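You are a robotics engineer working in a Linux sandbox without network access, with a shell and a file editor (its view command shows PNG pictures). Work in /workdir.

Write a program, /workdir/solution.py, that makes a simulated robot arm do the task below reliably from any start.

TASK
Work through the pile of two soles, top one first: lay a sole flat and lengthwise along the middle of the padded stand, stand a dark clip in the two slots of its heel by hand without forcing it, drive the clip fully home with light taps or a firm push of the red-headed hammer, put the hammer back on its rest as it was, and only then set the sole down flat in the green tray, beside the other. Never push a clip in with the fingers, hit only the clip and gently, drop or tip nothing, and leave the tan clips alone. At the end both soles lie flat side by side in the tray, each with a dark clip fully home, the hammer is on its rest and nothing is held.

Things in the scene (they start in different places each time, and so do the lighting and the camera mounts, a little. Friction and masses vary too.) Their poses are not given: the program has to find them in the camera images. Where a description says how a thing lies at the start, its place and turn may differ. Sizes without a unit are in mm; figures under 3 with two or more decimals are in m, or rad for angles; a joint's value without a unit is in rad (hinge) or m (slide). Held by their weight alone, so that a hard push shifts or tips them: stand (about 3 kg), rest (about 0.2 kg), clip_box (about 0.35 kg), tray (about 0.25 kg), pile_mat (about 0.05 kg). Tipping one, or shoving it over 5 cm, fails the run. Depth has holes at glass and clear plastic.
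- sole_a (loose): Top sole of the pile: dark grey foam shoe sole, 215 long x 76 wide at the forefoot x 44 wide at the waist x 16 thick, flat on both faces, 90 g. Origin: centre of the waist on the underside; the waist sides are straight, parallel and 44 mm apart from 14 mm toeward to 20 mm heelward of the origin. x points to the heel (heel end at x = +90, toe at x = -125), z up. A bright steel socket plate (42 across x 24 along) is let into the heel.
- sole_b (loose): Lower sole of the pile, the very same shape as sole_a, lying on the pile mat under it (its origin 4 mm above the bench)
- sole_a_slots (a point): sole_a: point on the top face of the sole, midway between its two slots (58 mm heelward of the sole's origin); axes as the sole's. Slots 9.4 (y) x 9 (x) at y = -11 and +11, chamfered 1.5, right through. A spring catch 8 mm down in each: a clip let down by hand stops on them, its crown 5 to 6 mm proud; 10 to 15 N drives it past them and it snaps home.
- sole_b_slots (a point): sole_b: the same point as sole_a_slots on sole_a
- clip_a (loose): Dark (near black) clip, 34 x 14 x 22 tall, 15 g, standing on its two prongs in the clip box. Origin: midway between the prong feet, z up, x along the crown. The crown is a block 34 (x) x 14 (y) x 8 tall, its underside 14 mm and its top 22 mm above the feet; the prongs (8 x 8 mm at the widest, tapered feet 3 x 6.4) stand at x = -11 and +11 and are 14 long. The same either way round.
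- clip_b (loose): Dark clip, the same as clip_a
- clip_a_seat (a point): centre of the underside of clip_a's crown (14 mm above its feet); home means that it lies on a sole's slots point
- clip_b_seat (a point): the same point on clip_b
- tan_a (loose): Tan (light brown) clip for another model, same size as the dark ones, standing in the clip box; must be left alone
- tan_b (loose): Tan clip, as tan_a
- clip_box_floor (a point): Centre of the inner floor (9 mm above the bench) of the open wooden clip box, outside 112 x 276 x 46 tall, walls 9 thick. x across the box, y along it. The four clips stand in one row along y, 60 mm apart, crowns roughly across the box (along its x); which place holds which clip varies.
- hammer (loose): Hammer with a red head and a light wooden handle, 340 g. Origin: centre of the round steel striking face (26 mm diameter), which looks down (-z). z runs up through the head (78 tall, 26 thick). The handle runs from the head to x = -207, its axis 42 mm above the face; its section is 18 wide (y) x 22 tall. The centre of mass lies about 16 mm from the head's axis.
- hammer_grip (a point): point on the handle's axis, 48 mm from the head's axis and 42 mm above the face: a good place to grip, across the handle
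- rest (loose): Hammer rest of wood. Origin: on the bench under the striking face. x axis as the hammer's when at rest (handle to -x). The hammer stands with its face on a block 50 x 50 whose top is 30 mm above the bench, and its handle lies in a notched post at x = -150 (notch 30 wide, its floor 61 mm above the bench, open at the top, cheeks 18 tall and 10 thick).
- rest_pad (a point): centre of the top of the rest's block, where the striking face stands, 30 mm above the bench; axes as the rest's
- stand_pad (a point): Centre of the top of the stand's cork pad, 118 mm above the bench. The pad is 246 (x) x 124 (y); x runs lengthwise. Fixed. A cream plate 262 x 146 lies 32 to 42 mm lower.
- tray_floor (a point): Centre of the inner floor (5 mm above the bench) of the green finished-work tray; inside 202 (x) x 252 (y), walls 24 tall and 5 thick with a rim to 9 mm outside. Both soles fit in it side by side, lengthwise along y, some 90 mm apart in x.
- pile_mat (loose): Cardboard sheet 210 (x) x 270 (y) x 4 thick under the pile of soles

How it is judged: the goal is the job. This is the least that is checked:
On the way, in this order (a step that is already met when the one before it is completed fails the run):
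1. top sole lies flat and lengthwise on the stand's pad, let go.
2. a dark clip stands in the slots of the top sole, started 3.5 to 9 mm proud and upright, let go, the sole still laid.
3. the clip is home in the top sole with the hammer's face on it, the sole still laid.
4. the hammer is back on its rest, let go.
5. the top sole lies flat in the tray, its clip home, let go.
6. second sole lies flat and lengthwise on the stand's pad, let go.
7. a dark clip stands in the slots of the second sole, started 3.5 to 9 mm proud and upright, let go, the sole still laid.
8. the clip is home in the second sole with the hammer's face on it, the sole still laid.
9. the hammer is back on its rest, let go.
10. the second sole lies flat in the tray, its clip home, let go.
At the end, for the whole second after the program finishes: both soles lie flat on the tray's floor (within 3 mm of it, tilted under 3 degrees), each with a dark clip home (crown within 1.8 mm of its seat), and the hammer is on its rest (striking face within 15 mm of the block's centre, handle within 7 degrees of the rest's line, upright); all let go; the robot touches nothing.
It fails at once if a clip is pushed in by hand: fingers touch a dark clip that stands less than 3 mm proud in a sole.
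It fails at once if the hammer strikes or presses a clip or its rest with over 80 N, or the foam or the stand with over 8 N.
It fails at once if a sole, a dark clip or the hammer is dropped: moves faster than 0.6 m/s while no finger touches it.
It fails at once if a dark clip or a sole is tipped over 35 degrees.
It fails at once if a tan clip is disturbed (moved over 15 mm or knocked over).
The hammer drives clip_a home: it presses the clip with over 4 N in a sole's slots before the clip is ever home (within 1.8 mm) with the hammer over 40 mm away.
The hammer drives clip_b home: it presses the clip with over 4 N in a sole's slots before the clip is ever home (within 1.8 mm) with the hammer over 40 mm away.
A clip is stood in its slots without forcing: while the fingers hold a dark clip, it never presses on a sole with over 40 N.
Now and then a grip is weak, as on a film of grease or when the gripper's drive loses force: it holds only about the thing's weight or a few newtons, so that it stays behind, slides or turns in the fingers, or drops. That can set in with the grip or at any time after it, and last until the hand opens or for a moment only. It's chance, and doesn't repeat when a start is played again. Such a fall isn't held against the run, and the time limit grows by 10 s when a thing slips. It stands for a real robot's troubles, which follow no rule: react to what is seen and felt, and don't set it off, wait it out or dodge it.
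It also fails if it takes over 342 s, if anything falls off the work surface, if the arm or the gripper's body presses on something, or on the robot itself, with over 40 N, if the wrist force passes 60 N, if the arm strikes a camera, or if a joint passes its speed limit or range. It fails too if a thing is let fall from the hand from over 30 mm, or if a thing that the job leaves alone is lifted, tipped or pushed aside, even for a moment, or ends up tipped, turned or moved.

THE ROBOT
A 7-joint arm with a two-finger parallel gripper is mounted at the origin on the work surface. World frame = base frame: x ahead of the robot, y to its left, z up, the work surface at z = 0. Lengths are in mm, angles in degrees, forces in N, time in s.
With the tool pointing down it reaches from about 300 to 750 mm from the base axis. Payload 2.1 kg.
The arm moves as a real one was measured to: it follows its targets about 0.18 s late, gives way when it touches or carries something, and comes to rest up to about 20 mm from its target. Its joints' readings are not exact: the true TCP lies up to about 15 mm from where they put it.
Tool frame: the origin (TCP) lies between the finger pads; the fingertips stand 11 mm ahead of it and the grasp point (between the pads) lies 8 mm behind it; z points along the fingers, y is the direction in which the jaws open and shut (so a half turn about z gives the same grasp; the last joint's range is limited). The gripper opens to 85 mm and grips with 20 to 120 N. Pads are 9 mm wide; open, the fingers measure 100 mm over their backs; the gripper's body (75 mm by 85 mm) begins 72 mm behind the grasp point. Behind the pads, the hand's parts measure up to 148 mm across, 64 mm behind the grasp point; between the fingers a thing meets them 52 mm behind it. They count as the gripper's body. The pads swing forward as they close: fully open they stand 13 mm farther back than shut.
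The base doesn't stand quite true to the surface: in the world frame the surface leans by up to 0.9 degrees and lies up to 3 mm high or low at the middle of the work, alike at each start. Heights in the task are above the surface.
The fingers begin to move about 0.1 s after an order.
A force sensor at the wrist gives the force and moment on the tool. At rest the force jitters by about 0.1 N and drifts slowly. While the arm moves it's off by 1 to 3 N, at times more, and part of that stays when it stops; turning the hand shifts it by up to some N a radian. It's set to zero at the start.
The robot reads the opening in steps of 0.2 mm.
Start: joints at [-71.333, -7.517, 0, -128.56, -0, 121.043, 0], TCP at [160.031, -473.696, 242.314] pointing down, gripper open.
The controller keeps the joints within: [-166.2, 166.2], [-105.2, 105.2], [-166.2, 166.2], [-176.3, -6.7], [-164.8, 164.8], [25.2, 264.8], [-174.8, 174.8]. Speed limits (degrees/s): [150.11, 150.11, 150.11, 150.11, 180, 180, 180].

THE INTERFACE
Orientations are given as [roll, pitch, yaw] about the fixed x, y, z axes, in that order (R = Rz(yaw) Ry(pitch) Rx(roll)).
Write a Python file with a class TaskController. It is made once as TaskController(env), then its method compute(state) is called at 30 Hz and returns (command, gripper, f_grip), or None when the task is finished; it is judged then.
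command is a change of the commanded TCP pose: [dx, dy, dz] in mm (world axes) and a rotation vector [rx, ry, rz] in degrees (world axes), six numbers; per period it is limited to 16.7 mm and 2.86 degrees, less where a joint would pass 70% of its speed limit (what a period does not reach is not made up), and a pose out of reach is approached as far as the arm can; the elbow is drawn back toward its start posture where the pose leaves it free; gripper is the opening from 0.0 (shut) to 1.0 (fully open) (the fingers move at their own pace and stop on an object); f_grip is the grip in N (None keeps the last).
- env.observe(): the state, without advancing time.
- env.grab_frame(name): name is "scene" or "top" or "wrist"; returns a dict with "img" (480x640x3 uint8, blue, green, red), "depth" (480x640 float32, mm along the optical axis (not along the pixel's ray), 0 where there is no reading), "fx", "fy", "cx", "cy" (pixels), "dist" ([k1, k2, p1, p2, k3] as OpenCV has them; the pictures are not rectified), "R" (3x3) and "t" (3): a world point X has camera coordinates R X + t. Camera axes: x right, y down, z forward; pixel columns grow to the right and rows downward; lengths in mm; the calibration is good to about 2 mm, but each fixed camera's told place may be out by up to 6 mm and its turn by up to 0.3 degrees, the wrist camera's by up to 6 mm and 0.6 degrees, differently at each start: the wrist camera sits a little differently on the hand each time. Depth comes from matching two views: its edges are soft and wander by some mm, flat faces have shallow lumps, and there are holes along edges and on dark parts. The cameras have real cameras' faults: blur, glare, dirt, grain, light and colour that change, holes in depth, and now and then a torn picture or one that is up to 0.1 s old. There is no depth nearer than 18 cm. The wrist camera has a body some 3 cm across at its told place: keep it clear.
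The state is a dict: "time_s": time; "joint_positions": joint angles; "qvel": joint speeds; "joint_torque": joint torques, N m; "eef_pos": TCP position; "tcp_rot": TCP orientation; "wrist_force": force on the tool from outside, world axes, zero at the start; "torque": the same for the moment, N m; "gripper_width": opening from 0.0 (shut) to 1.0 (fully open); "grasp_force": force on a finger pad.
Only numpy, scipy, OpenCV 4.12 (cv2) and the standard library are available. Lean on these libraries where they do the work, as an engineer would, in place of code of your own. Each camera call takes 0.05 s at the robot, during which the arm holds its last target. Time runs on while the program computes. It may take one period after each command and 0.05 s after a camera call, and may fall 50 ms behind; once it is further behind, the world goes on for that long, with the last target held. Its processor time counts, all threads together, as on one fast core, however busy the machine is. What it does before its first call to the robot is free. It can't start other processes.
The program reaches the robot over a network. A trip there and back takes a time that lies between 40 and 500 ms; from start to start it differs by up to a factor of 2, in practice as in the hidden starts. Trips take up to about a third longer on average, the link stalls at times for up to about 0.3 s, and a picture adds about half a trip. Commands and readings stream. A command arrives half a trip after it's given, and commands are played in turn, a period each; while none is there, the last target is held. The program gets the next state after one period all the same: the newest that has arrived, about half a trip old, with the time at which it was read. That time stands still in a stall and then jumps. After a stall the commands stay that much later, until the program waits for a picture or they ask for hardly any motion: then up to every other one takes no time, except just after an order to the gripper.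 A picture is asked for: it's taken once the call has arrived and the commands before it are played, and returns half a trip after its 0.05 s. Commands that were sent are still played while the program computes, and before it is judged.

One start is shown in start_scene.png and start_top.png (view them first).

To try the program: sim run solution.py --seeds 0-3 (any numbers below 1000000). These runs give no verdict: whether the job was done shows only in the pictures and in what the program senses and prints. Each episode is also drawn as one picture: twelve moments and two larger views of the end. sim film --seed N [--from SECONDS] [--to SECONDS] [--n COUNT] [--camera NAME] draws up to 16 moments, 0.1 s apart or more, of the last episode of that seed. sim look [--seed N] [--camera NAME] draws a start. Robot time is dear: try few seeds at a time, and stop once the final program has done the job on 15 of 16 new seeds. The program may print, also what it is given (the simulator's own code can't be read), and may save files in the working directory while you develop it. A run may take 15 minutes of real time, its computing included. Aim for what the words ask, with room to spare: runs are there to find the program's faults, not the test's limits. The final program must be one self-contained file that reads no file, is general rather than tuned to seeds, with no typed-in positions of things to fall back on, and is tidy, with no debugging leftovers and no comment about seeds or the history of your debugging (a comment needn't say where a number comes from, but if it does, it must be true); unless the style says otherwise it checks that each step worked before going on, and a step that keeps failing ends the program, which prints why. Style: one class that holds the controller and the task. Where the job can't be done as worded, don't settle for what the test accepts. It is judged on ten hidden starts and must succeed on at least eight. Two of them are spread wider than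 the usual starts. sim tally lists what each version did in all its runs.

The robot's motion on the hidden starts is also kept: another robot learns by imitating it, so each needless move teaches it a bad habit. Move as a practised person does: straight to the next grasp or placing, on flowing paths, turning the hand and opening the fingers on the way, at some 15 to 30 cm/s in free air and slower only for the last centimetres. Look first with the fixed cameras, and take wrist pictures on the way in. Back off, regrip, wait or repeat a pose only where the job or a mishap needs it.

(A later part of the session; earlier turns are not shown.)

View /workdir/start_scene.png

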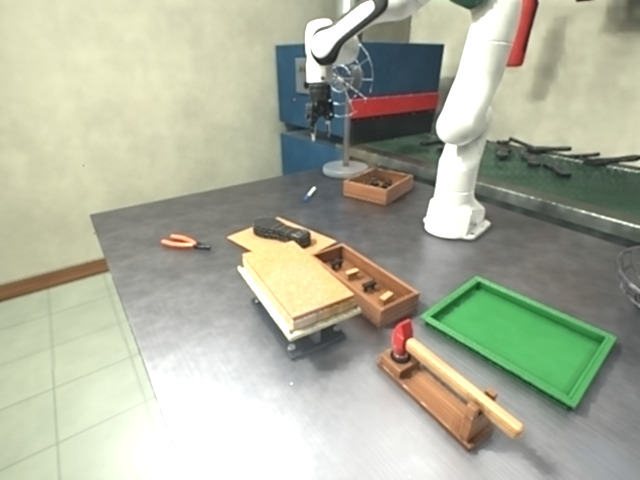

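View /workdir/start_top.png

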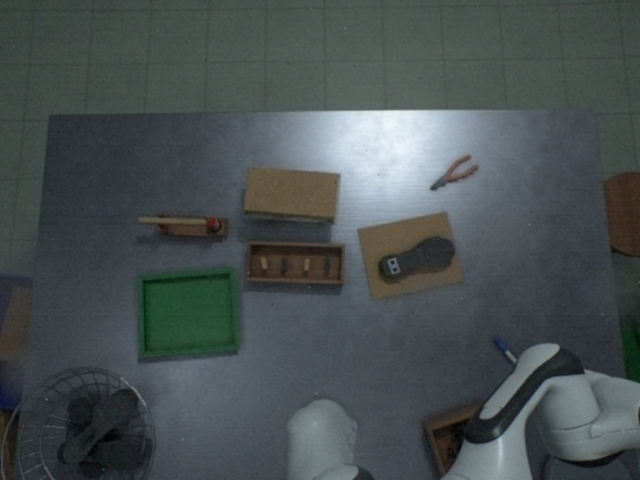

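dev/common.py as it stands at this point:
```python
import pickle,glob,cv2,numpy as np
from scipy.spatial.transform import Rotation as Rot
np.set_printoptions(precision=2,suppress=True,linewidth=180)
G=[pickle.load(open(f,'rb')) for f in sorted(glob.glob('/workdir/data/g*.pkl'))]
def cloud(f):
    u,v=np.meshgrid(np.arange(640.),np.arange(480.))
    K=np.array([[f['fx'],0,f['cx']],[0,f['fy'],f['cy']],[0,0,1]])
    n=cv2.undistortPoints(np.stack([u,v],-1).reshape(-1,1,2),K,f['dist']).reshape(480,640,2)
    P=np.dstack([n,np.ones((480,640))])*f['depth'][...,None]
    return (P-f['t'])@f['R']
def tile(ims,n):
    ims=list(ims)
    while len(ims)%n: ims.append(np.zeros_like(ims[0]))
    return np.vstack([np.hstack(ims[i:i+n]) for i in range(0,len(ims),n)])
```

```bash
cd /workdir; cat > solution.py <<'E'
"""Fit a dark clip into each of two soles and lay the soles in the tray.

The top camera gives the layout.  Each grasp or placing is then measured again
with the wrist camera, so that the arm's own position error drops out.  The arm
is soft and its joints stick, so a servo adds the offsets that friction, loads
and wanted contact forces need.

Units are mm, degrees, N and s.  A pose is an array [x, y, z, yaw]; the z of a
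thing's pose is that of the face by which it is found.
"""
from collections import deque

import cv2
import numpy as np
from scipy.ndimage import gaussian_filter1d, map_coordinates
from scipy.optimize import least_squares, minimize
from scipy.spatial import ConvexHull
from scipy.spatial.transform import Rotation

RATE = 30
TRIES = 4
UP = np.array([0.0, 0.0, 1.0, 0.0])

# Arm: modified DH rows (a, d, alpha), and its springs and friction in SI units.
DH = [(0, .333, 0), (0, 0, -90), (0, .316, 90), (.0825, 0, 90),
      (-.0825, .384, -90), (0, 0, 90), (.088, 0, 90)]
FLANGE_LENGTH, TCP_LENGTH = 0.107, 0.2874
JOINT_SPRING = np.diag([38.0, 28.0, 47.0, 23.5, 33.0, 23.5, 9.4])
FLANGE_SPRING = np.diag([490.0] * 3 + [16.0] * 3)
JOINT_FRICTION = np.array([0.72, 1.02, 0.68, 0.94, 0.68, 0.47, 0.47])
HAND_SAG_FORCE = 2.7
HAND_MASS = 4.0
LAG_TICKS = (8, 17)
WRIST_TURN_LIMIT = 160

# Motion
SPEED, ACCELERATION, TURN_SPEED = 270.0, 600.0, 75.0
CLEARANCE = 28.0

# Gripper
FULL_OPENING = 85.0
# Edges of the open fingers in the tool frame, as the wrist camera's depth shows them.
FINGER_EDGES = [((-4.0, 42.0, -2.0), (4.0, 42.0, -2.0)),
                ((4.9, 42.2, -3.0), (4.9, 42.2, -28.0)),
                ((-4.7, 44.0, -2.0), (-4.7, 60.0, -2.0)),
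                ((-4.7, -25.0, -2.0), (-4.7, -43.0, -2.0)),
                ((-4.5, -49.4, -4.0), (-4.5, -49.4, -10.0)),
                ((-4.5, -51.2, -13.0), (-4.5, -51.2, -19.0)),
                ((-4.5, -57.0, -27.0), (-4.5, -57.0, -42.0))]

# Things
SOLE_PROFILE = [(-125, 5), (-121, 16), (-110, 28), (-100, 34), (-90, 36.8), (-76, 38),
                (-60, 36.6), (-50, 34.2), (-38, 30), (-14, 22), (20, 22), (46, 27.3),
                (58, 28.2), (70, 27), (78, 23.3), (84, 18), (88, 11), (90, 3)]
SOLE_THICKNESS, SOLE_WAIST, SOLE_WEIGHT = 16.0, 44.0, 0.9
SOLE_MIDDLE, SOLE_GRIP, SOLE_SLOTS = -17.5, -7.0, 58.0
CLIP_HEIGHT, CLIP_WIDTH, CROWN_HEIGHT, CLIP_PROUD = 22.0, 14.0, 8.0, 5.5
HANDLE_WIDTH, HANDLE_TOP, HAMMER_WEIGHT = 18.0, 53.0, 3.3
HAMMER_GRIP = -44.0
MAT_TOP, BOX_FLOOR, BOX_RIM, REST_TOP, PAD_TOP = 4.0, 9.0, 46.0, 30.0, 118.0
TRAY_FLOOR, TRAY_RIM = 5.0, 24.0


class TaskController:
    """Runs the job as a generator that yields once per control period."""

    def __init__(self, env):
        self.env = env
        self.job = None
        self.rays = {}
        self.shapes = self.make_shapes()
        self.mount_fix = np.eye(4)
        self.opening, self.grip_force = FULL_OPENING, 40.0
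        self.load = np.zeros(6)
        self.friction_state = np.zeros(7)
        self.model_offset = np.zeros(6)
        self.trim = np.zeros(6)
        self.trim_axes = np.ones(6)

    def compute(self, state):
        if self.job is None:
            self.state = state
            self.sent = (np.array(state["eef_pos"], float), self.hand_rotation())
            self.target = self.hand_pose()
            self.history = deque([self.target] * (LAG_TICKS[1] + 1), LAG_TICKS[1] + 1)
            self.job = self.run()
        self.fresh = state["time_s"] > self.state["time_s"]
        self.state = state
        try:
            next(self.job)
        except StopIteration:
            return None
        except RuntimeError as reason:
            print(f"Stopped at {state['time_s']:.1f} s: {reason}")
            return None
        return self.servo(), self.opening / FULL_OPENING, self.grip_force

    # ------------------------------------------------------------------ the job

    def run(self):
        self.calibrate_wrist_camera()
        self.survey()
        for number in range(2):
            pile = self.pile.copy()
            pile[2] -= number * SOLE_THICKNESS
            yield from self.pick_sole(pile)
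            yield from self.lay_sole_on_stand()
            yield from self.pick_clip()
            yield from self.stand_clip()
            yield from self.pick_hammer()
            yield from self.drive_clip()
            yield from self.return_hammer()
            yield from self.pick_sole(self.sole)
            yield from self.lay_sole_in_tray(number)
        print("Both soles are in the tray with their clips home.")

    def pick_sole(self, guess):
        for _ in range(TRIES):
            self.opening = 70.0
            hover = self.reachable(self.shift(guess, SOLE_GRIP, 0, 70))
            yield from self.travel(hover)
            frame = yield from self.wrist_picture()
            sole = self.locate(frame, "sole", guess, reach=35, turn=30)
            if sole is None:
                continue
            grasp = self.reachable(self.shift(sole, SOLE_GRIP, 0, -2))
            yield from self.approach(grasp)
            yield from self.settle(1.5)
            if (yield from self.close(SOLE_WAIST, 60)):
                hand = self.hand_pose()
                self.grip_on_sole = self.relative(sole, hand) * [1, 0, 1, 0] + self.relative(sole, grasp) * [0, 0, 0, 1]
                self.carry(SOLE_WEIGHT)
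                return
            guess = sole
        raise RuntimeError("could not grasp the sole")

    def lay_sole_on_stand(self):
        pad = self.stand.copy()
        pad[3] = self.nearest_turn(pad[3], self.target[3] - self.grip_on_sole[3])
        yield from self.travel(self.viewpoint(self.sole_hand(pad), 65), radius=125, hang=15)
        frame = yield from self.wrist_picture()
        self.stand = self.locate(frame, "pad", pad, reach=30, turn=4)
        if self.stand is None:
            raise RuntimeError("cannot see the stand")
        self.sole = self.shift(self.stand, -SOLE_MIDDLE, 0, SOLE_THICKNESS)
        yield from self.set_down(self.sole_hand(self.stand), 64)

    def sole_hand(self, place):
        """Hand pose that lays the held sole with its middle on a place."""
        return self.shift(self.shift(place, -SOLE_MIDDLE, 0, SOLE_THICKNESS), *self.grip_on_sole)

    def viewpoint(self, goal, height):
        """Point on the way to a long holder from which its nearer end is in view."""
        camera_leads = self.relative(goal, self.target)[0] > 0
        return self.shift(goal, 130 if camera_leads else -50, 0, height)

    def lay_sole_in_tray(self, number):
        def place():
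            floor = self.shift(self.tray, 0, 45 * side, TRAY_FLOOR - TRAY_RIM)
            floor[3] = self.nearest_turn(floor[3], self.target[3] - self.grip_on_sole[3])
            return floor

        side = np.sign(self.relative(self.tray, self.stand)[1]) * (-1, 1)[number]
        yield from self.travel(self.viewpoint(self.sole_hand(place()), 100), radius=125, hang=15)
        frame = yield from self.wrist_picture()
        self.tray = self.locate(frame, "tray", self.tray, reach=30, turn=4)
        if self.tray is None:
            raise RuntimeError("cannot see the tray")
        yield from self.set_down(self.sole_hand(place()), 60, rise=45)
        yield from self.move([self.target + 70 * UP])
        frame = yield from self.wrist_picture()
        self.locate(frame, "sole", self.shift(place(), -SOLE_MIDDLE, 0, SOLE_THICKNESS), reach=20, turn=8)

    def pick_clip(self):
        guess = self.dark_clips.pop(0)
        for _ in range(TRIES):
            yield from self.travel(self.reachable(guess + 60 * UP, then=self.sole[3] - 90), opening=32)
            frame = yield from self.wrist_picture()
            clip = self.locate(frame, "crown", guess, reach=25, turn=40)
            if clip is None:
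                continue
            grasp = self.reachable(clip)
            yield from self.approach(grasp)
            yield from self.settle(1.0)
            if (yield from self.close(CLIP_WIDTH, 40)):
                self.clip_in_hand = self.relative(self.hand_pose(), clip) * [1, 0, 1, 0]
                yield from self.wrist_picture()
                return
            guess = clip
        raise RuntimeError("could not grasp the clip")

    def stand_clip(self):
        def hand(slots):
            return self.shift(self.reachable(slots + [0, 0, CLIP_PROUD + CROWN_HEIGHT, 90]), *-self.clip_in_hand)

        slots = self.shift(self.sole, SOLE_SLOTS)
        yield from self.travel(hand(slots) + 32 * UP, hang=CLIP_HEIGHT)
        for _ in range(TRIES):
            frame = yield from self.wrist_picture()
            sole = self.locate(frame, "sole", self.sole, reach=12, turn=5)
            if sole is None:
                continue
            self.sole = sole
            slots = self.locate_slots(frame)
            goal = hand(slots)
            yield from self.approach(goal, creep=11, rise=16)
            yield from self.press(3.0)
            if self.hand_pose()[2] - goal[2] < 3.5:
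                self.crown = self.shift(self.hand_pose(), *self.clip_in_hand)
                yield from self.release(30)
                return
            self.carry(0)
            yield from self.move([goal + 32 * UP])
        raise RuntimeError("the clip does not enter the slots")

    def pick_hammer(self):
        for _ in range(TRIES):
            yield from self.travel(self.shift(self.hammer, HAMMER_GRIP, 0, 70, 180), opening=45)
            frame = yield from self.wrist_picture()
            hammer = self.locate(frame, "hammer", self.hammer, reach=30, turn=10)
            if hammer is None:
                continue
            self.hammer = hammer
            yield from self.approach(self.shift(hammer, HAMMER_GRIP, 0, -13, 180))
            yield from self.settle(1.5)
            if (yield from self.close(HANDLE_WIDTH, 120)):
                self.hammer_grasp = self.hand_pose()
                self.face_in_hand = self.relative(self.hammer_grasp, hammer - HANDLE_TOP * UP) * [1, 0, 1, 0]
                yield from self.wrist_picture()
                self.carry(HAMMER_WEIGHT)
                return
        raise RuntimeError("could not grasp the hammer")

    def drive_clip(self):
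        crown = self.crown.copy()
        crown[3] = self.target[3]
        goal = self.shift(crown, *-self.face_in_hand)
        yield from self.travel(self.shift(goal, 35, 0, 30), radius=170, hang=42)
        frame = yield from self.wrist_picture()
        self.locate(frame, "crown", self.crown, reach=12, turn=8)
        yield from self.approach(goal, creep=20, rise=15)
        yield from self.press(21.0, self.face_in_hand, rate=16)
        yield from self.wrist_picture()
        yield from self.press(0.0, self.face_in_hand, rate=60)
        self.carry(HAMMER_WEIGHT)

    def return_hammer(self):
        yield from self.set_down(self.hammer_grasp, 45, route=dict(radius=170, hang=42), rise=45)

    # ------------------------------------------------------------------ handling

    def close(self, width, force):
        """Shut the fingers; true if they stop firmly on something of this width."""
        self.opening, self.grip_force = 0.0, force
        self.trim_axes[:] = 0
        widths = deque(maxlen=3)
        for _ in range(2 * RATE):
            yield
            if self.fresh:
                widths.append(self.width())
            if len(widths) == 3 and np.ptp(widths) < 0.3 and self.state["grasp_force"] > 0.5 * force:
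                break
        self.trim_axes[:] = 1
        return abs(self.width() - width) < 3.0

    def release(self, opening):
        held = self.width()
        self.opening = opening
        self.load = np.zeros(6)
        for _ in range(2 * RATE):
            yield
            if self.width() > held + 3:
                break
        self.trim_axes[:] = 1

    def carry(self, weight):
        self.load = np.array([0, 0, weight, 0, 0, 0.0])
        self.trim_axes[:] = 1

    def press(self, force, point=(0, 0, 0), rate=15.0):
        """Lean down on a point fixed to the hand, then wait until that shows."""
        self.trim_axes[:] = 0
        lever = (self.shift(self.target, *point) - self.target)[:3] / 1000
        if not hasattr(self, "pushed"): self.pushed = 0
        start = self.load
        push = np.array([0, 0, -(force - self.pushed)])
        self.pushed = force if force > 10 else 0
        for share in np.linspace(0, 1, int(abs(push[2]) / rate * RATE) + 2):
            self.load = start + share * np.r_[push, np.cross(lever, push)]
            yield
        yield from self.wait(0.45 if force else 0)

    def set_down(self, goal, opening, route=None, rise=25):
        if route:
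            yield from self.travel(goal, creep=18, rise=rise, **route)
        else:
            yield from self.approach(goal, creep=18, rise=rise)
        yield from self.press(self.load[2] + 1.5)
        yield from self.release(opening)

    # ------------------------------------------------------------------ motion

    def travel(self, goal, radius=60, hang=12, opening=None, creep=None, rise=0):
        """Go by the shortest path that keeps the hand and its load over everything."""
        start = self.target
        goal = goal.copy()
        goal[3] = self.nearest_turn(goal[3], self.arm_heading(goal), 360)
        share = np.linspace(0, 1, 25)
        track = start[:2] + share[:, None] * (goal - start)[:2]
        near = np.linalg.norm(track[:, None] - self.obstacles[:, :2], axis=2) < radius
        floor = np.where(near, self.obstacles[:, 2], 0).max(axis=1) + hang + CLEARANCE
        floor[0] = max(floor[0], start[2])
        floor[-1] = max(floor[-1], goal[2] + rise)
        if not rise:
            floor = np.where(np.linalg.norm(track - goal[:2], axis=1) < 30, np.minimum(floor, max(goal[2], floor[0])), floor)
        outline = np.vstack([np.c_[share, floor], [[0, -1], [1, -1]]])
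        corners = np.sort([i for i in ConvexHull(outline).vertices if i < len(share)])
        turns = start[3] + share * (goal - start)[3]
        yield from self.move([*np.c_[track, floor, turns][corners], goal], creep, opening)

    def approach(self, goal, creep=15, rise=30):
        """Come in over a goal and straight down on it, slowly at the last."""
        goal = goal.copy()
        goal[3] = self.nearest_turn(goal[3], self.target[3], 360)
        yield from self.move([goal + min(rise, self.target[2] - goal[2]) * UP, goal], creep)

    def move(self, waypoints, creep=None, opening=None):
        """Follow waypoints with rounded corners; with creep, arrive at that speed."""
        points = np.array([self.target, *waypoints])
        scale = np.array([1, 1, 1, SPEED / TURN_SPEED])
        legs = np.diff(points, axis=0) * scale
        lengths = np.maximum(np.linalg.norm(legs[:, :3], axis=1), np.abs(legs[:, 3]))
        marks = np.r_[0, np.cumsum(lengths + 1e-6)]
        along = np.linspace(0, marks[-1], int(marks[-1]) + 3)
        path = np.column_stack([np.interp(along, marks, column) for column in points.T])
        rounding = min(20.0, marks[-1] / 8 + 0.1)
        pad = int(4 * rounding) + 1
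        path = np.pad(path, ((pad, pad), (0, 0)), "reflect", reflect_type="odd")
        path = gaussian_filter1d(path, rounding, axis=0)[pad:-pad]

        left = along[-1] - along
        speed = np.minimum(SPEED, np.sqrt(2 * ACCELERATION * np.minimum(along, left)) + 15)
        if creep:
            speed = np.minimum(speed, creep + 3.0 * np.maximum(left - 4, 0))
        times = np.r_[0, np.cumsum(np.diff(along) * 2 / (speed[1:] + speed[:-1]))]
        progress = np.interp(np.arange(-2, times[-1] * RATE + 3) / RATE, times, along)
        progress = np.convolve(np.pad(progress, 2, "edge"), np.ones(5) / 5, "valid")
        for distance in progress[1:]:
            self.target = np.array([np.interp(distance, along, column) for column in path.T])
            if opening is not None and distance > along[-1] / 2:
                self.opening = opening
            yield

    def settle(self, tolerance):
        """Hold the target until the hand is on it."""
        for _ in range(int(1.5 * RATE)):
            if np.abs(self.target - self.hand_pose())[:3].max() < tolerance:
                return
            yield

    def wait(self, seconds):
        for _ in range(round(seconds * RATE)):
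            yield

    def servo(self):
        """Command that brings the soft, sticking arm onto the target."""
        joints = np.radians(self.state["joint_positions"])
        jacobian, flange = self.jacobians(joints)
        inverse = np.linalg.pinv(jacobian)
        to_si = np.array([1e-3, 1e-3, 1e-3, np.pi / 180])
        step = (self.target - self.history[-1]) * to_si
        last_step = (self.history[-1] - self.history[-2]) * to_si
        self.history.append(self.target)

        # The reading is late, so it is compared with the targets of a moment ago.
        past = np.array(self.history)[:-LAG_TICKS[0]]
        position = np.asarray(self.state["eef_pos"])
        due = past[np.linalg.norm(past[:, :3] - position, axis=1).argmin()]
        twist = (self.down(due[3]) * self.hand_rotation().inv()).as_rotvec()
        error = np.r_[np.clip(due[:3] - position, -5, 5) / 1000, np.clip(twist, -0.02, 0.02)]
        pace = np.linalg.norm((past[-1] - past[0]) * [1, 1, 1, 8]) * RATE / (len(past) - 1)
        haste = 1 - 1 / (1 + (pace / 70) ** 2)
        error *= self.trim_axes * (1 - haste) * self.fresh

        # Each joint's friction is cancelled in the direction that it should move.
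        elbow = np.zeros(7)
        elbow[2] = -0.02 * joints[2]
        motion = inverse @ (np.r_[step[:3], 0, 0, step[3]] - jacobian @ elbow) + elbow
        lacking = inverse @ (error * [1, 1, 1, 0.3, 0.3, 0.3])
        self.friction_state = np.clip(
            self.friction_state + np.degrees(motion / 0.15 + lacking * 18 / RATE), -1, 1)
        wrench = self.load + [0, 0, HAND_SAG_FORCE, 0, 0, 0]
        wrench[:3] += HAND_MASS * (step - last_step)[:3] * RATE ** 2
        torque = JOINT_FRICTION * self.friction_state + jacobian.T @ wrench
        spring = JOINT_SPRING + flange.T @ FLANGE_SPRING @ flange
        self.model_offset += 0.4 * (jacobian @ np.linalg.solve(spring, torque) - self.model_offset)
        self.trim += (error * [1.3, 1.3, 1.3, 0.5, 0.5, 0.5] - 0.5 * haste * self.trim) / RATE
        self.trim = np.clip(self.trim, -0.02, 0.02)

        offset = self.model_offset + self.trim
        shift = self.target[:3] + 1000 * offset[:3] - self.sent[0]
        turn = (Rotation.from_rotvec(offset[3:]) * self.down(self.target[3])
                * self.sent[1].inv()).as_rotvec(degrees=True)
        shift *= min(1, 16.0 / (np.linalg.norm(shift) + 1e-9))
        turn *= min(1, 2.8 / (np.linalg.norm(turn) + 1e-9))
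        self.sent = (self.sent[0] + shift, Rotation.from_rotvec(turn, degrees=True) * self.sent[1])
        return np.r_[shift, turn]

    @staticmethod
    def jacobians(joints):
        """Jacobians of the TCP and of the flange."""
        frame, axes, origins = np.eye(4), [], []
        for (a, d, alpha), angle in zip(DH, joints):
            ca, sa = np.cos(np.radians(alpha)), np.sin(np.radians(alpha))
            c, s = np.cos(angle), np.sin(angle)
            frame = frame @ [[c, -s, 0, a], [s * ca, c * ca, -sa, -sa * d],
                             [s * sa, c * sa, ca, ca * d], [0, 0, 0, 1]]
            axes.append(frame[:3, 2])
            origins.append(frame[:3, 3])
        axes, origins = np.array(axes), np.array(origins)
        return [np.vstack([np.cross(axes, origins[-1] + length * axes[-1] - origins).T, axes.T])
                for length in (TCP_LENGTH, FLANGE_LENGTH)]

    # ------------------------------------------------------------------ poses

    def width(self):
        return self.state["gripper_width"] * FULL_OPENING

    def hand_rotation(self):
        return Rotation.from_euler("xyz", self.state["tcp_rot"], degrees=True)

    def hand_pose(self):
        position = self.state["eef_pos"]
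        yaw = self.nearest_turn(self.state["tcp_rot"][2], self.arm_heading(position), 360)
        return np.r_[position, yaw]

    def reachable(self, pose, then=None):
        """The pose or its half turn, whichever the wrist reaches with less turning."""
        heading = self.arm_heading(pose)
        yaws = self.nearest_turn(pose[3], heading) + np.array([-180, 0, 180])
        yaws = yaws[np.abs(yaws - heading) < WRIST_TURN_LIMIT]
        cost = np.abs(yaws - self.target[3])
        if then is not None:
            cost += np.abs(yaws - self.nearest_turn(then, heading))
        return np.r_[pose[:3], yaws[cost.argmin()]]

    @staticmethod
    def down(yaw):
        return Rotation.from_euler("xyz", [180, 0, yaw], degrees=True)

    @staticmethod
    def arm_heading(position):
        return np.degrees(np.arctan2(position[1], position[0]))

    @staticmethod
    def nearest_turn(yaw, near, period=180):
        return yaw + period * np.round((near - yaw) / period)

    @staticmethod
    def spin(yaw):
        c, s = np.cos(np.radians(yaw)), np.sin(np.radians(yaw))
        return np.array([[c, -s], [s, c]])

    def shift(self, pose, x, y=0.0, z=0.0, yaw=0.0):
        """A pose moved along its own axes (z up)."""
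        return pose + np.r_[self.spin(pose[3]) @ [x, y], z, yaw]

    def relative(self, pose, other):
        """The shift that takes one pose to another."""
        return np.r_[self.spin(-pose[3]) @ (other - pose)[:2], (other - pose)[2:]]

    # ------------------------------------------------------------------ cameras

    def picture(self, name):
        """A frame with its camera matrix, world-to-camera transform and point heights."""
        frame = dict(self.env.grab_frame(name))
        frame["K"] = np.array([[frame["fx"], 0, frame["cx"]], [0, frame["fy"], frame["cy"]], [0, 0, 1]])
        frame["T"] = np.vstack([np.c_[frame["R"], frame["t"]], [0, 0, 0, 1]])
        if name == "wrist":
            frame["T"] = self.mount_fix @ frame["T"]
        if name not in self.rays:
            rays = cv2.initInverseRectificationMap(frame["K"], frame["dist"], None, np.eye(3),
                                                   frame["depth"].shape[::-1], cv2.CV_32FC1)
            self.rays[name] = np.dstack([*rays, np.ones_like(rays[0])])
        depth = np.where(frame["depth"] > 0, frame["depth"], np.float32("nan"))
        frame["points"] = cv2.transform(self.rays[name] * depth[..., None], np.linalg.inv(frame["T"])[:3])
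        return frame

    def wrist_picture(self):
        yield from self.wait(0.1)
        frame = self.picture("wrist")
        self.state = self.env.observe()
        self.history.extend([self.target] * len(self.history))
        return frame

    @staticmethod
    def project(frame, transform, points):
        return cv2.projectPoints(points @ transform[:3, :3].T + transform[:3, 3], np.zeros(3),
                                 np.zeros(3), frame["K"], frame["dist"])[0][:, 0]

    def calibrate_wrist_camera(self):
        """Find how the camera really sits from the fingers' outline in its depth."""
        edges = np.vstack([np.linspace(a, b, 14) for a, b in FINGER_EDGES])
        edges = self.hand_rotation().apply(edges) + self.state["eef_pos"]

        def fix(x):
            transform = np.eye(4)
            transform[:2, :2], transform[:3, 3] = self.spin(x[3]), x[:3]
            return transform

        def misfit(x):
            pixels = self.project(frame, fix(x) @ frame["T"], edges)
            return map_coordinates(distance, pixels.T[::-1], order=1, mode="nearest")

        for _ in range(TRIES):
            frame = self.picture("wrist")
            hole = cv2.medianBlur((frame["depth"] == 0).astype(np.uint8), 5)
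            distance = cv2.GaussianBlur(cv2.distanceTransform(1 - hole, cv2.DIST_L2, 5)
                                        - cv2.distanceTransform(hole, cv2.DIST_L2, 5), (0, 0), 1.0)
            fit = min((least_squares(lambda x: np.r_[misfit(x), x * [0.1, 0.1, 0.1, 1]], [dx, dy, 0.1, 0.1],
                                     loss="cauchy", diff_step=None, max_nfev=20)
                       for dx, dy in [(-4, -4), (-4, 4), (4, -4), (4, 4)]), key=lambda f: f.cost)
            self.calibration = (fit.x, np.mean(np.abs(misfit(fit.x)) < 1.5), misfit(fit.x))
            if np.mean(np.abs(misfit(fit.x)) < 1.5) > 0.7:
                self.mount_fix = fix(fit.x)
                return
        raise RuntimeError("cannot see the fingers in the wrist camera")

    def survey(self):
        """Find everything roughly in the top camera."""
        for _ in range(TRIES):
            frame = self.top_picture()
            found = [self.search(frame, "pad", PAD_TOP, 15, 180),
                     self.search(frame, "box", BOX_RIM, 22, 180),
                     self.search(frame, "tray", TRAY_RIM, 12, 180),
                     self.search(frame, "hammer", REST_TOP + HANDLE_TOP, 25, 360),
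                     self.search(frame, "sole", MAT_TOP + 2 * SOLE_THICKNESS, 10, 360)]
            if all(pose is not None for pose in found):
                break
        else:
            raise RuntimeError("cannot find all the things in the top camera")
        self.stand, self.box, self.tray, self.hammer, self.pile = found
        self.dark_clips = self.search_dark_clips(frame)
        cells = cv2.medianBlur(np.nan_to_num(frame["points"][..., 2]), 3)[::3, ::3]
        solid = (cells > 12) & (cells < PAD_TOP + 15)
        self.obstacles = np.c_[frame["points"][::3, ::3][solid][:, :2], cells[solid]]
        self.obstacles[self.obstacles[:, 2] > PAD_TOP - 8, 2] += SOLE_THICKNESS

    def top_picture(self):
        """A top frame whose heights are counted from the bench."""
        frame = self.picture("top")
        points = frame["points"][::5, ::5].reshape(-1, 3)
        reach = np.linalg.norm(points[:, :2], axis=1)
        points = points[(np.abs(points[:, 2]) < 25) & (points[:, 0] > 150) & (reach < 800)]
        plane = self.fit_plane(points, (10, 6, 5))
        frame["points"][..., 2] -= frame["points"][..., :2] @ plane[:2] + plane[2]
        frame["bench"] = plane
        return frame

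    @staticmethod
    def fit_plane(points, bands):
        """(a, b, c) of z = ax + by + c, fitted to ever closer points."""
        rows, keep = np.c_[points[:, :2], np.ones(len(points))], slice(None)
        for band in bands:
            plane = np.linalg.lstsq(rows[keep], points[keep, 2], rcond=None)[0]
            keep = np.abs(points[:, 2] - rows @ plane) < band
        return plane

    # ------------------------------------------------------------------ finding things

    @staticmethod
    def make_shapes():
        """Per thing: the polygons of its top face (holes included) and of the clear space round it."""
        def box(x, y, at=(0, 0)):
            return np.array([(-x, -y), (x, -y), (x, y), (-x, y)]) / 2 + at

        half = np.array(SOLE_PROFILE, float)
        handle = np.array([(13, 13), (-13, 13), (-13, 9), (-207, 9)], float)
        return {"sole": [np.vstack([half, half[::-1] * [1, -1]])],
                "hammer": [np.vstack([handle, handle[::-1] * [1, -1]])],
                "pad": [box(246, 124)],
                "box": [box(276, 112), box(258, 94)],
                "tray": [box(272, 222), box(252, 202)],
                "crown": [box(34, 14)],
                "plate": [box(24, 42), box(11, 11.4, (0, 11)), box(11, 11.4, (0, -11))]}

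    def template(self, name, cell, band, yaw=0.0):
        """+1 just inside a shape's edges and -1 just outside, centred on its origin."""
        polygons = [polygon @ self.spin(yaw).T / cell for polygon in self.shapes[name]]
        half = np.ceil(np.abs(polygons[0]).max(axis=0) + band / cell + 1).astype(int)
        fine = 3
        mask = np.zeros((2 * half[::-1] + 1) * fine, np.uint8)
        cv2.fillPoly(mask, [np.round(((p + half) * fine + 1) * 16).astype(np.int32) for p in polygons], 255, shift=4)
        inside = cv2.resize(mask, tuple(2 * half + 1), interpolation=cv2.INTER_AREA).astype(np.float32) / 255
        disc = cv2.getStructuringElement(cv2.MORPH_ELLIPSE, (2 * round(band / cell) + 1,) * 2)
        return 2 * inside - cv2.dilate(inside, disc) - cv2.erode(inside, disc) * 0.8

    def flatten(self, frame, image, centre, half, cell):
        """An image as it falls on the level plane through a pose, laid out on that pose's axes."""
        half = np.round(np.broadcast_to(half, 2) / cell).astype(int)
        axes = self.spin(centre[3]) * cell
        grid = np.vstack([np.c_[axes, centre[:2] - axes @ half], [0, 0, centre[2]], [0, 0, 1]])
        if "bench" in frame:
            grid[2] += frame["bench"] @ grid[[0, 1, 3]]
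        maps = cv2.initUndistortRectifyMap(frame["K"], frame["dist"], np.linalg.inv((frame["T"] @ grid)[:3]),
                                           np.eye(3), tuple(2 * half + 1), cv2.CV_32FC1)
        return cv2.remap(image, *maps, cv2.INTER_LINEAR)

    def match(self, evidence, name, centre, cell, band, yaws, pull=0.0):
        """Pose at which a shape best fits flattened evidence, and how well (up to 1)."""
        scores, places = [], []
        for yaw in yaws:
            template = self.template(name, cell, band, yaw)
            fit = cv2.matchTemplate(evidence, template, cv2.TM_CCORR) / np.abs(template).sum()
            x, y = [(np.arange(n) - (n - 1) / 2) * cell for n in fit.shape[::-1]]
            fit -= pull * (x ** 2 + y[:, None] ** 2)
            _, score, _, (i, j) = cv2.minMaxLoc(fit)
            scores.append(score)
            places.append((x[i] + cell * self.peak(fit[j], i), y[j] + cell * self.peak(fit[:, i], j)))
        best = int(np.argmax(scores))
        index = best + self.peak(scores, best)
        x, y, yaw = [np.interp(index, range(len(yaws)), column) for column in np.c_[places, yaws].T]
        return self.shift(centre, x, y, 0, yaw), scores[best]

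    @staticmethod
    def peak(values, i):
        """Fraction of a step by which the true peak lies beside sample i."""
        if i in (0, len(values) - 1):
            return 0.0
        a, b, c = values[i - 1:i + 2]
        return 0.5 * (c - a) / max(2 * b - a - c, 1e-9)

    @staticmethod
    def level_evidence(heights, level, tolerance, taller=0.0):
        """+1 where a pixel is at a level, -1 where it is lower, 0 where nothing is known."""
        lower = heights < level - tolerance
        return (heights < level + tolerance + taller).astype(np.float32) - 2 * lower.astype(np.float32)

    def extent(self, name, turn):
        """Half sizes of the area that a shape covers when turned by up to some angle."""
        return np.max([np.abs(self.shapes[name][0] @ self.spin(yaw).T).max(axis=0)
                       for yaw in np.linspace(-turn, turn, 13)], axis=0)

    def search(self, frame, name, level, tolerance, period):
        """Look for a shape anywhere within the arm's reach, in a top frame."""
        heights = frame["points"][..., 2]
        evidence = self.level_evidence(heights, level, tolerance)
        evidence[heights > level + tolerance] = -1
        centre = np.array([480.0, 0, level, 0])
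        size = self.extent(name, 90).max()
        flat = self.flatten(frame, cv2.blur(evidence, (3, 3)), centre, (280 + size, 600 + size), 8)
        pose, _ = self.match(flat, name, centre, 8, 16, np.arange(0, period, 6))
        flat = self.flatten(frame, evidence, pose, self.extent(name, 6) + 30, 3)
        pose, score = self.match(flat, name, pose, 3, 12, np.arange(-6, 7, 1.5))
        self.last = (name, pose, score)
        return pose if score > 0.35 else None

    def search_dark_clips(self, frame):
        """The two darker of the four crowns in the box."""
        level = BOX_FLOOR + CLIP_HEIGHT
        evidence = self.level_evidence(frame["points"][..., 2], level, 13)
        red = frame["img"][..., 2].astype(np.float32)
        clips = []
        for along in (-90, -30, 30, 90):
            place = self.shift(self.box, along, 0, level - BOX_RIM)
            flat = self.flatten(frame, evidence, place, (43, 43), 1.5)
            clip, _ = self.match(flat, "crown", place, 1.5, 6, np.arange(0, 180, 12), pull=3e-4)
            tone = self.flatten(frame, red, clip, (11, 3), 2).mean() / np.median(self.flatten(frame, red, clip, 28, 2))
            clips.append((tone, clip))
        self.last = clips
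        return [clip for _, clip in sorted(clips, key=lambda c: c[0])[:2]]

    def locate(self, frame, name, guess, reach, turn):
        """Pose of a shape near a guess, from the wrist camera's depth; None if it is not there."""
        heights = frame["points"][..., 2]
        local = (frame["points"][::3, ::3].reshape(-1, 3) - guess[:3])
        local = local[np.abs(local[:, 2]) < 14]
        local[:, :2] = local[:, :2] @ self.spin(guess[3])
        outline = self.shapes[name][0]
        local = local[((local[:, :2] > outline.min(axis=0) - reach / 2) & (local[:, :2] < outline.max(axis=0) + reach / 2)).all(axis=1)]
        if name == "tray":
            local = local[(np.abs(local[:, :2]) > outline.max(axis=0) - reach).any(axis=1) & (local[:, 2] > np.percentile(local[:, 2], 75) - 3)] if len(local) else local
        if len(local) < 30:
            return None
        counts = gaussian_filter1d(np.histogram(local[:, 2], 56, (-14, 14))[0].astype(float), 2)
        pose = guess + (counts.argmax() / 2 - 13.75) * UP
        fine = 0.5 if name == "crown" else 1.0
        for cell, span, angles in ((2 * fine, reach, np.linspace(-turn, turn, 2 * int(turn / 3 * fine + 1) + 1)),
                                   (fine, 5, np.linspace(-2, 2, 5) / fine ** 2)):
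            evidence = self.level_evidence(heights, pose[2], 5, 35 * (name == "hammer"))
            flat = self.flatten(frame, evidence, pose, self.extent(name, angles[-1]) + span + 12, cell)
            pose, score = self.match(flat, name, pose, cell, 6, angles, pull=1e-5)
            inside = self.template(name, 2, 4) > 0.1
            size = np.array(inside.shape[::-1]) - 1
            face = self.flatten(frame, heights, pose, size, 2)[inside]
            face = face[np.abs(face - pose[2]) < 5]
            if len(face) < 20:
                return None
            pose[2] = np.median(face)
        template = self.template(name, fine, 6)
        seen = self.flatten(frame, evidence, pose, (np.array(template.shape[::-1]) - 1) * fine / 2, fine) * template
        agreement = seen.sum() / (np.abs(seen).sum() + 1e-9)
        self.last = (name, pose, score, agreement)
        return pose if score > 0.08 and agreement > 0.6 else None

    def locate_slots(self, frame):
        """The slots, from the part of the bright plate that the held clip leaves in view."""
        slots = self.shift(self.sole, SOLE_SLOTS)
        cell = 0.25
        grey = cv2.medianBlur(frame["img"], 3).mean(axis=2, dtype=np.float32)
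        flat = self.flatten(frame, grey, slots, (20, 29), cell)
        side = np.sign(self.relative(slots, np.r_[np.linalg.inv(frame["T"])[:3, 3], 0])[1])
        y = side * (np.arange(len(flat)) - len(flat) // 2) * cell
        dark, bright = np.percentile(flat[(y > 3) & (y < 25)], (25, 85))
        evidence = np.clip((2 * flat - dark - bright) / (bright - dark + 1e-6) * 1.5, -1, 1) * (y > 3)[:, None]
        found, score = self.match(evidence.astype(np.float32), "plate", slots, cell, 3, [0.0])
        self.last = ("plate", found, score, self.relative(slots, found), dark, bright)
        return found if score > 0.2 else slots
E
cat > dev/off1.py <<'E'
import os;os.environ['OMP_NUM_THREADS']='1'
from common import *;import sys,time;sys.path.insert(0,'/workdir');cv2.setNumThreads(1)
from solution import *
class Env:
    def __init__(s,g):s.g=g
    def grab_frame(s,n):return s.g[n]
X=[];M=[];ims=[]
for g in G:
    c=TaskController(Env(g));c.state=g['st'];t=time.process_time()
    try:c.calibrate_wrist_camera()
    except RuntimeError as e: print(e)
    t1=time.process_time()
    X.append(c.calibration[0]);M.append(c.calibration[2].reshape(-1,14))
    o=c.search;sc=[]
    def s(*a): r=o(*a);sc.append(c.last[2]);return r
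    c.search=s
    try:c.survey()
    except RuntimeError as e: print(e,sc);continue
    print(c.calibration[0],round(c.calibration[1],2),np.array(sc),np.array([x[0] for x in c.last]),round(t1-t,2),round(time.process_time()-t1,2))
    f=c.top_picture();im=cv2.resize(f['img'],None,fx=1.5,fy=1.5)
    for n,p in [('pad',c.stand),('box',c.box),('tray',c.tray),('hammer',c.hammer),('sole',c.pile)]+[('crown',k) for k in c.dark_clips]:
        P=c.shapes[n][0]@c.spin(p[3]).T+p[:2];P=np.c_[P,p[2]+P@f['bench'][:2]+f['bench'][2]]
        cv2.polylines(im,[np.int32((c.project(f,f['T'],P)*1.5+.25)*16)],True,(0,255,255),1,16,4)
    ims.append(im[190:560,170:810])
print(np.mean(X,0),np.std(X,0));print(np.median(M,0))
cv2.imwrite('/workdir/m.png',tile(ims[:15],3))
E
cd dev; python3 off1.py
```

View /workdir/m.png

```text
[-3.34  2.87 -2.09 -0.06] 1.0 [0.91 0.84 0.69 0.8  0.91] [0.7  1.29 1.3  0.73] 0.34 0.61
[ 2.3   3.79 -3.46 -0.28] 1.0 [0.9  0.85 0.69 0.61 0.89] [0.57 1.14 0.88 1.33] 0.29 0.56
[ 0.83  0.68 -5.05 -0.07] 0.99 [0.89 0.84 0.7  0.77 0.88] [1.57 1.45 0.68 0.92] 0.23 0.57
[1.78 4.32 0.27 0.3 ] 1.0 [0.92 0.84 0.71 0.51 0.85] [1.4  0.55 1.28 0.98] 0.24 0.77
[ 2.41 -4.4  -1.03  0.27] 1.0 [0.86 0.79 0.7  0.7  0.9 ] [0.58 1.37 0.58 1.44] 0.29 0.79
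[ 0.58 -2.11  2.06 -0.3 ] 1.0 [0.89 0.84 0.69 0.81 0.88] [1.35 1.32 0.62 0.59] 0.35 0.77
[ 2.48  1.56 -6.36 -0.1 ] 1.0 [0.89 0.84 0.7  0.4  0.91] [0.65 1.32 1.29 0.56] 0.26 0.55
[-0.98  2.07 -2.54  0.48] 1.0 [0.89 0.84 0.72 0.81 0.89] [0.59 0.58 1.47 1.45] 0.21 0.55
[ 3.25  0.58 -3.58  0.1 ] 1.0 [0.88 0.83 0.71 0.52 0.9 ] [0.66 0.61 1.27 1.42] 0.23 0.59
[-0.97  1.06 -3.22 -0.23] 0.96 [0.89 0.79 0.74 0.81 0.89] [1.45 1.42 0.71 0.73] 0.27 0.6
[-3.31  2.77  1.8  -0.24] 1.0 [0.88 0.8  0.71 0.64 0.85] [1.3  0.58 0.54 1.32] 0.22 0.69
[2.73 4.34 1.71 0.31] 1.0 [0.88 0.84 0.68 0.49 0.9 ] [1.22 0.7  0.73 1.2 ] 0.37 0.78
[ 0.2  -0.7  -6.4   0.07] 1.0 [0.87 0.85 0.71 0.81 0.88] [0.96 1.38 0.61 1.38] 0.24 0.58
cannot find all the things in the top camera [0.8894044160842896, 0.8504637479782104, 0.7146862149238586, 0.1883227676153183, 0.883803129196167, 0.8894044160842896, 0.8504637479782104, 0.7146862149238586, 0.1883227676153183, 0.883803129196167, 0.8894044160842896, 0.8504637479782104, 0.7146862149238586, 0.1883227676153183, 0.883803129196167, 0.8894044160842896, 0.8504637479782104, 0.7146862149238586, 0.1883227676153183, 0.883803129196167]
[ 1.97  2.81 -2.5  -0.09] 0.99 [0.92 0.83 0.7  0.69 0.89] [0.8  0.64 1.32 1.41] 0.32 0.53
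cannot see the fingers in the wrist camera
[-3.94  1.49 -1.41  0.06] 0.67 [0.89 0.78 0.67 0.84 0.9 ] [0.66 1.3  1.26 0.66] 0.61 0.52
[ 0.15 -1.95 -6.68  0.48] 0.99 [0.91 0.84 0.7  0.82 0.89] [0.6  1.42 0.56 1.48] 0.21 0.53
[-0.04  4.28 -4.39  0.28] 0.92 [0.9  0.8  0.68 0.78 0.88] [0.83 1.18 1.19 0.61] 0.19 0.54
[ 1.36  4.31 -4.35  0.03] 0.85 [0.87 0.81 0.74 0.82 0.87] [0.64 0.65 1.31 1.33] 0.24 0.58
[-2.06  1.68 -1.66  0.51] 0.97 [0.91 0.84 0.64 0.79 0.89] [1.31 0.53 1.2  0.58] 0.19 0.54
[ 0.47  1.52 -2.66  0.09] [2.24 2.33 2.6  0.26]
[[-0.24 -0.54 -0.45 -0.54 -0.55 -0.54 -0.47 -0.54 -0.7  -0.65 -0.65 -0.37 -0.21 -0.05]
 [ 0.41  0.51  0.61  0.49  0.61  0.51  0.54  0.52  0.56  0.59  0.57  0.64  0.63  0.65]
 [ 0.25  0.23  0.23  0.25  0.26  0.26  0.28  0.28  0.27  0.25  0.24  0.22  0.19  0.15]
 [ 0.02  0.1   0.1   0.05  0.02 -0.01 -0.03 -0.03 -0.03 -0.03 -0.01 -0.01 -0.02 -0.09]
 [ 0.64  0.33  0.12 -0.07 -0.24 -0.19 -0.12 -0.12 -0.2  -0.16 -0.18 -0.36 -0.58 -0.72]
 [ 0.88  0.47  0.19  0.05 -0.04 -0.19 -0.22 -0.31 -0.34 -0.31 -0.29 -0.17 -0.2  -0.27]
 [ 0.22 -0.01 -0.03 -0.05  0.14  0.29  0.01 -0.02  0.41  0.32  0.04  0.12  0.06 -0.07]]
```

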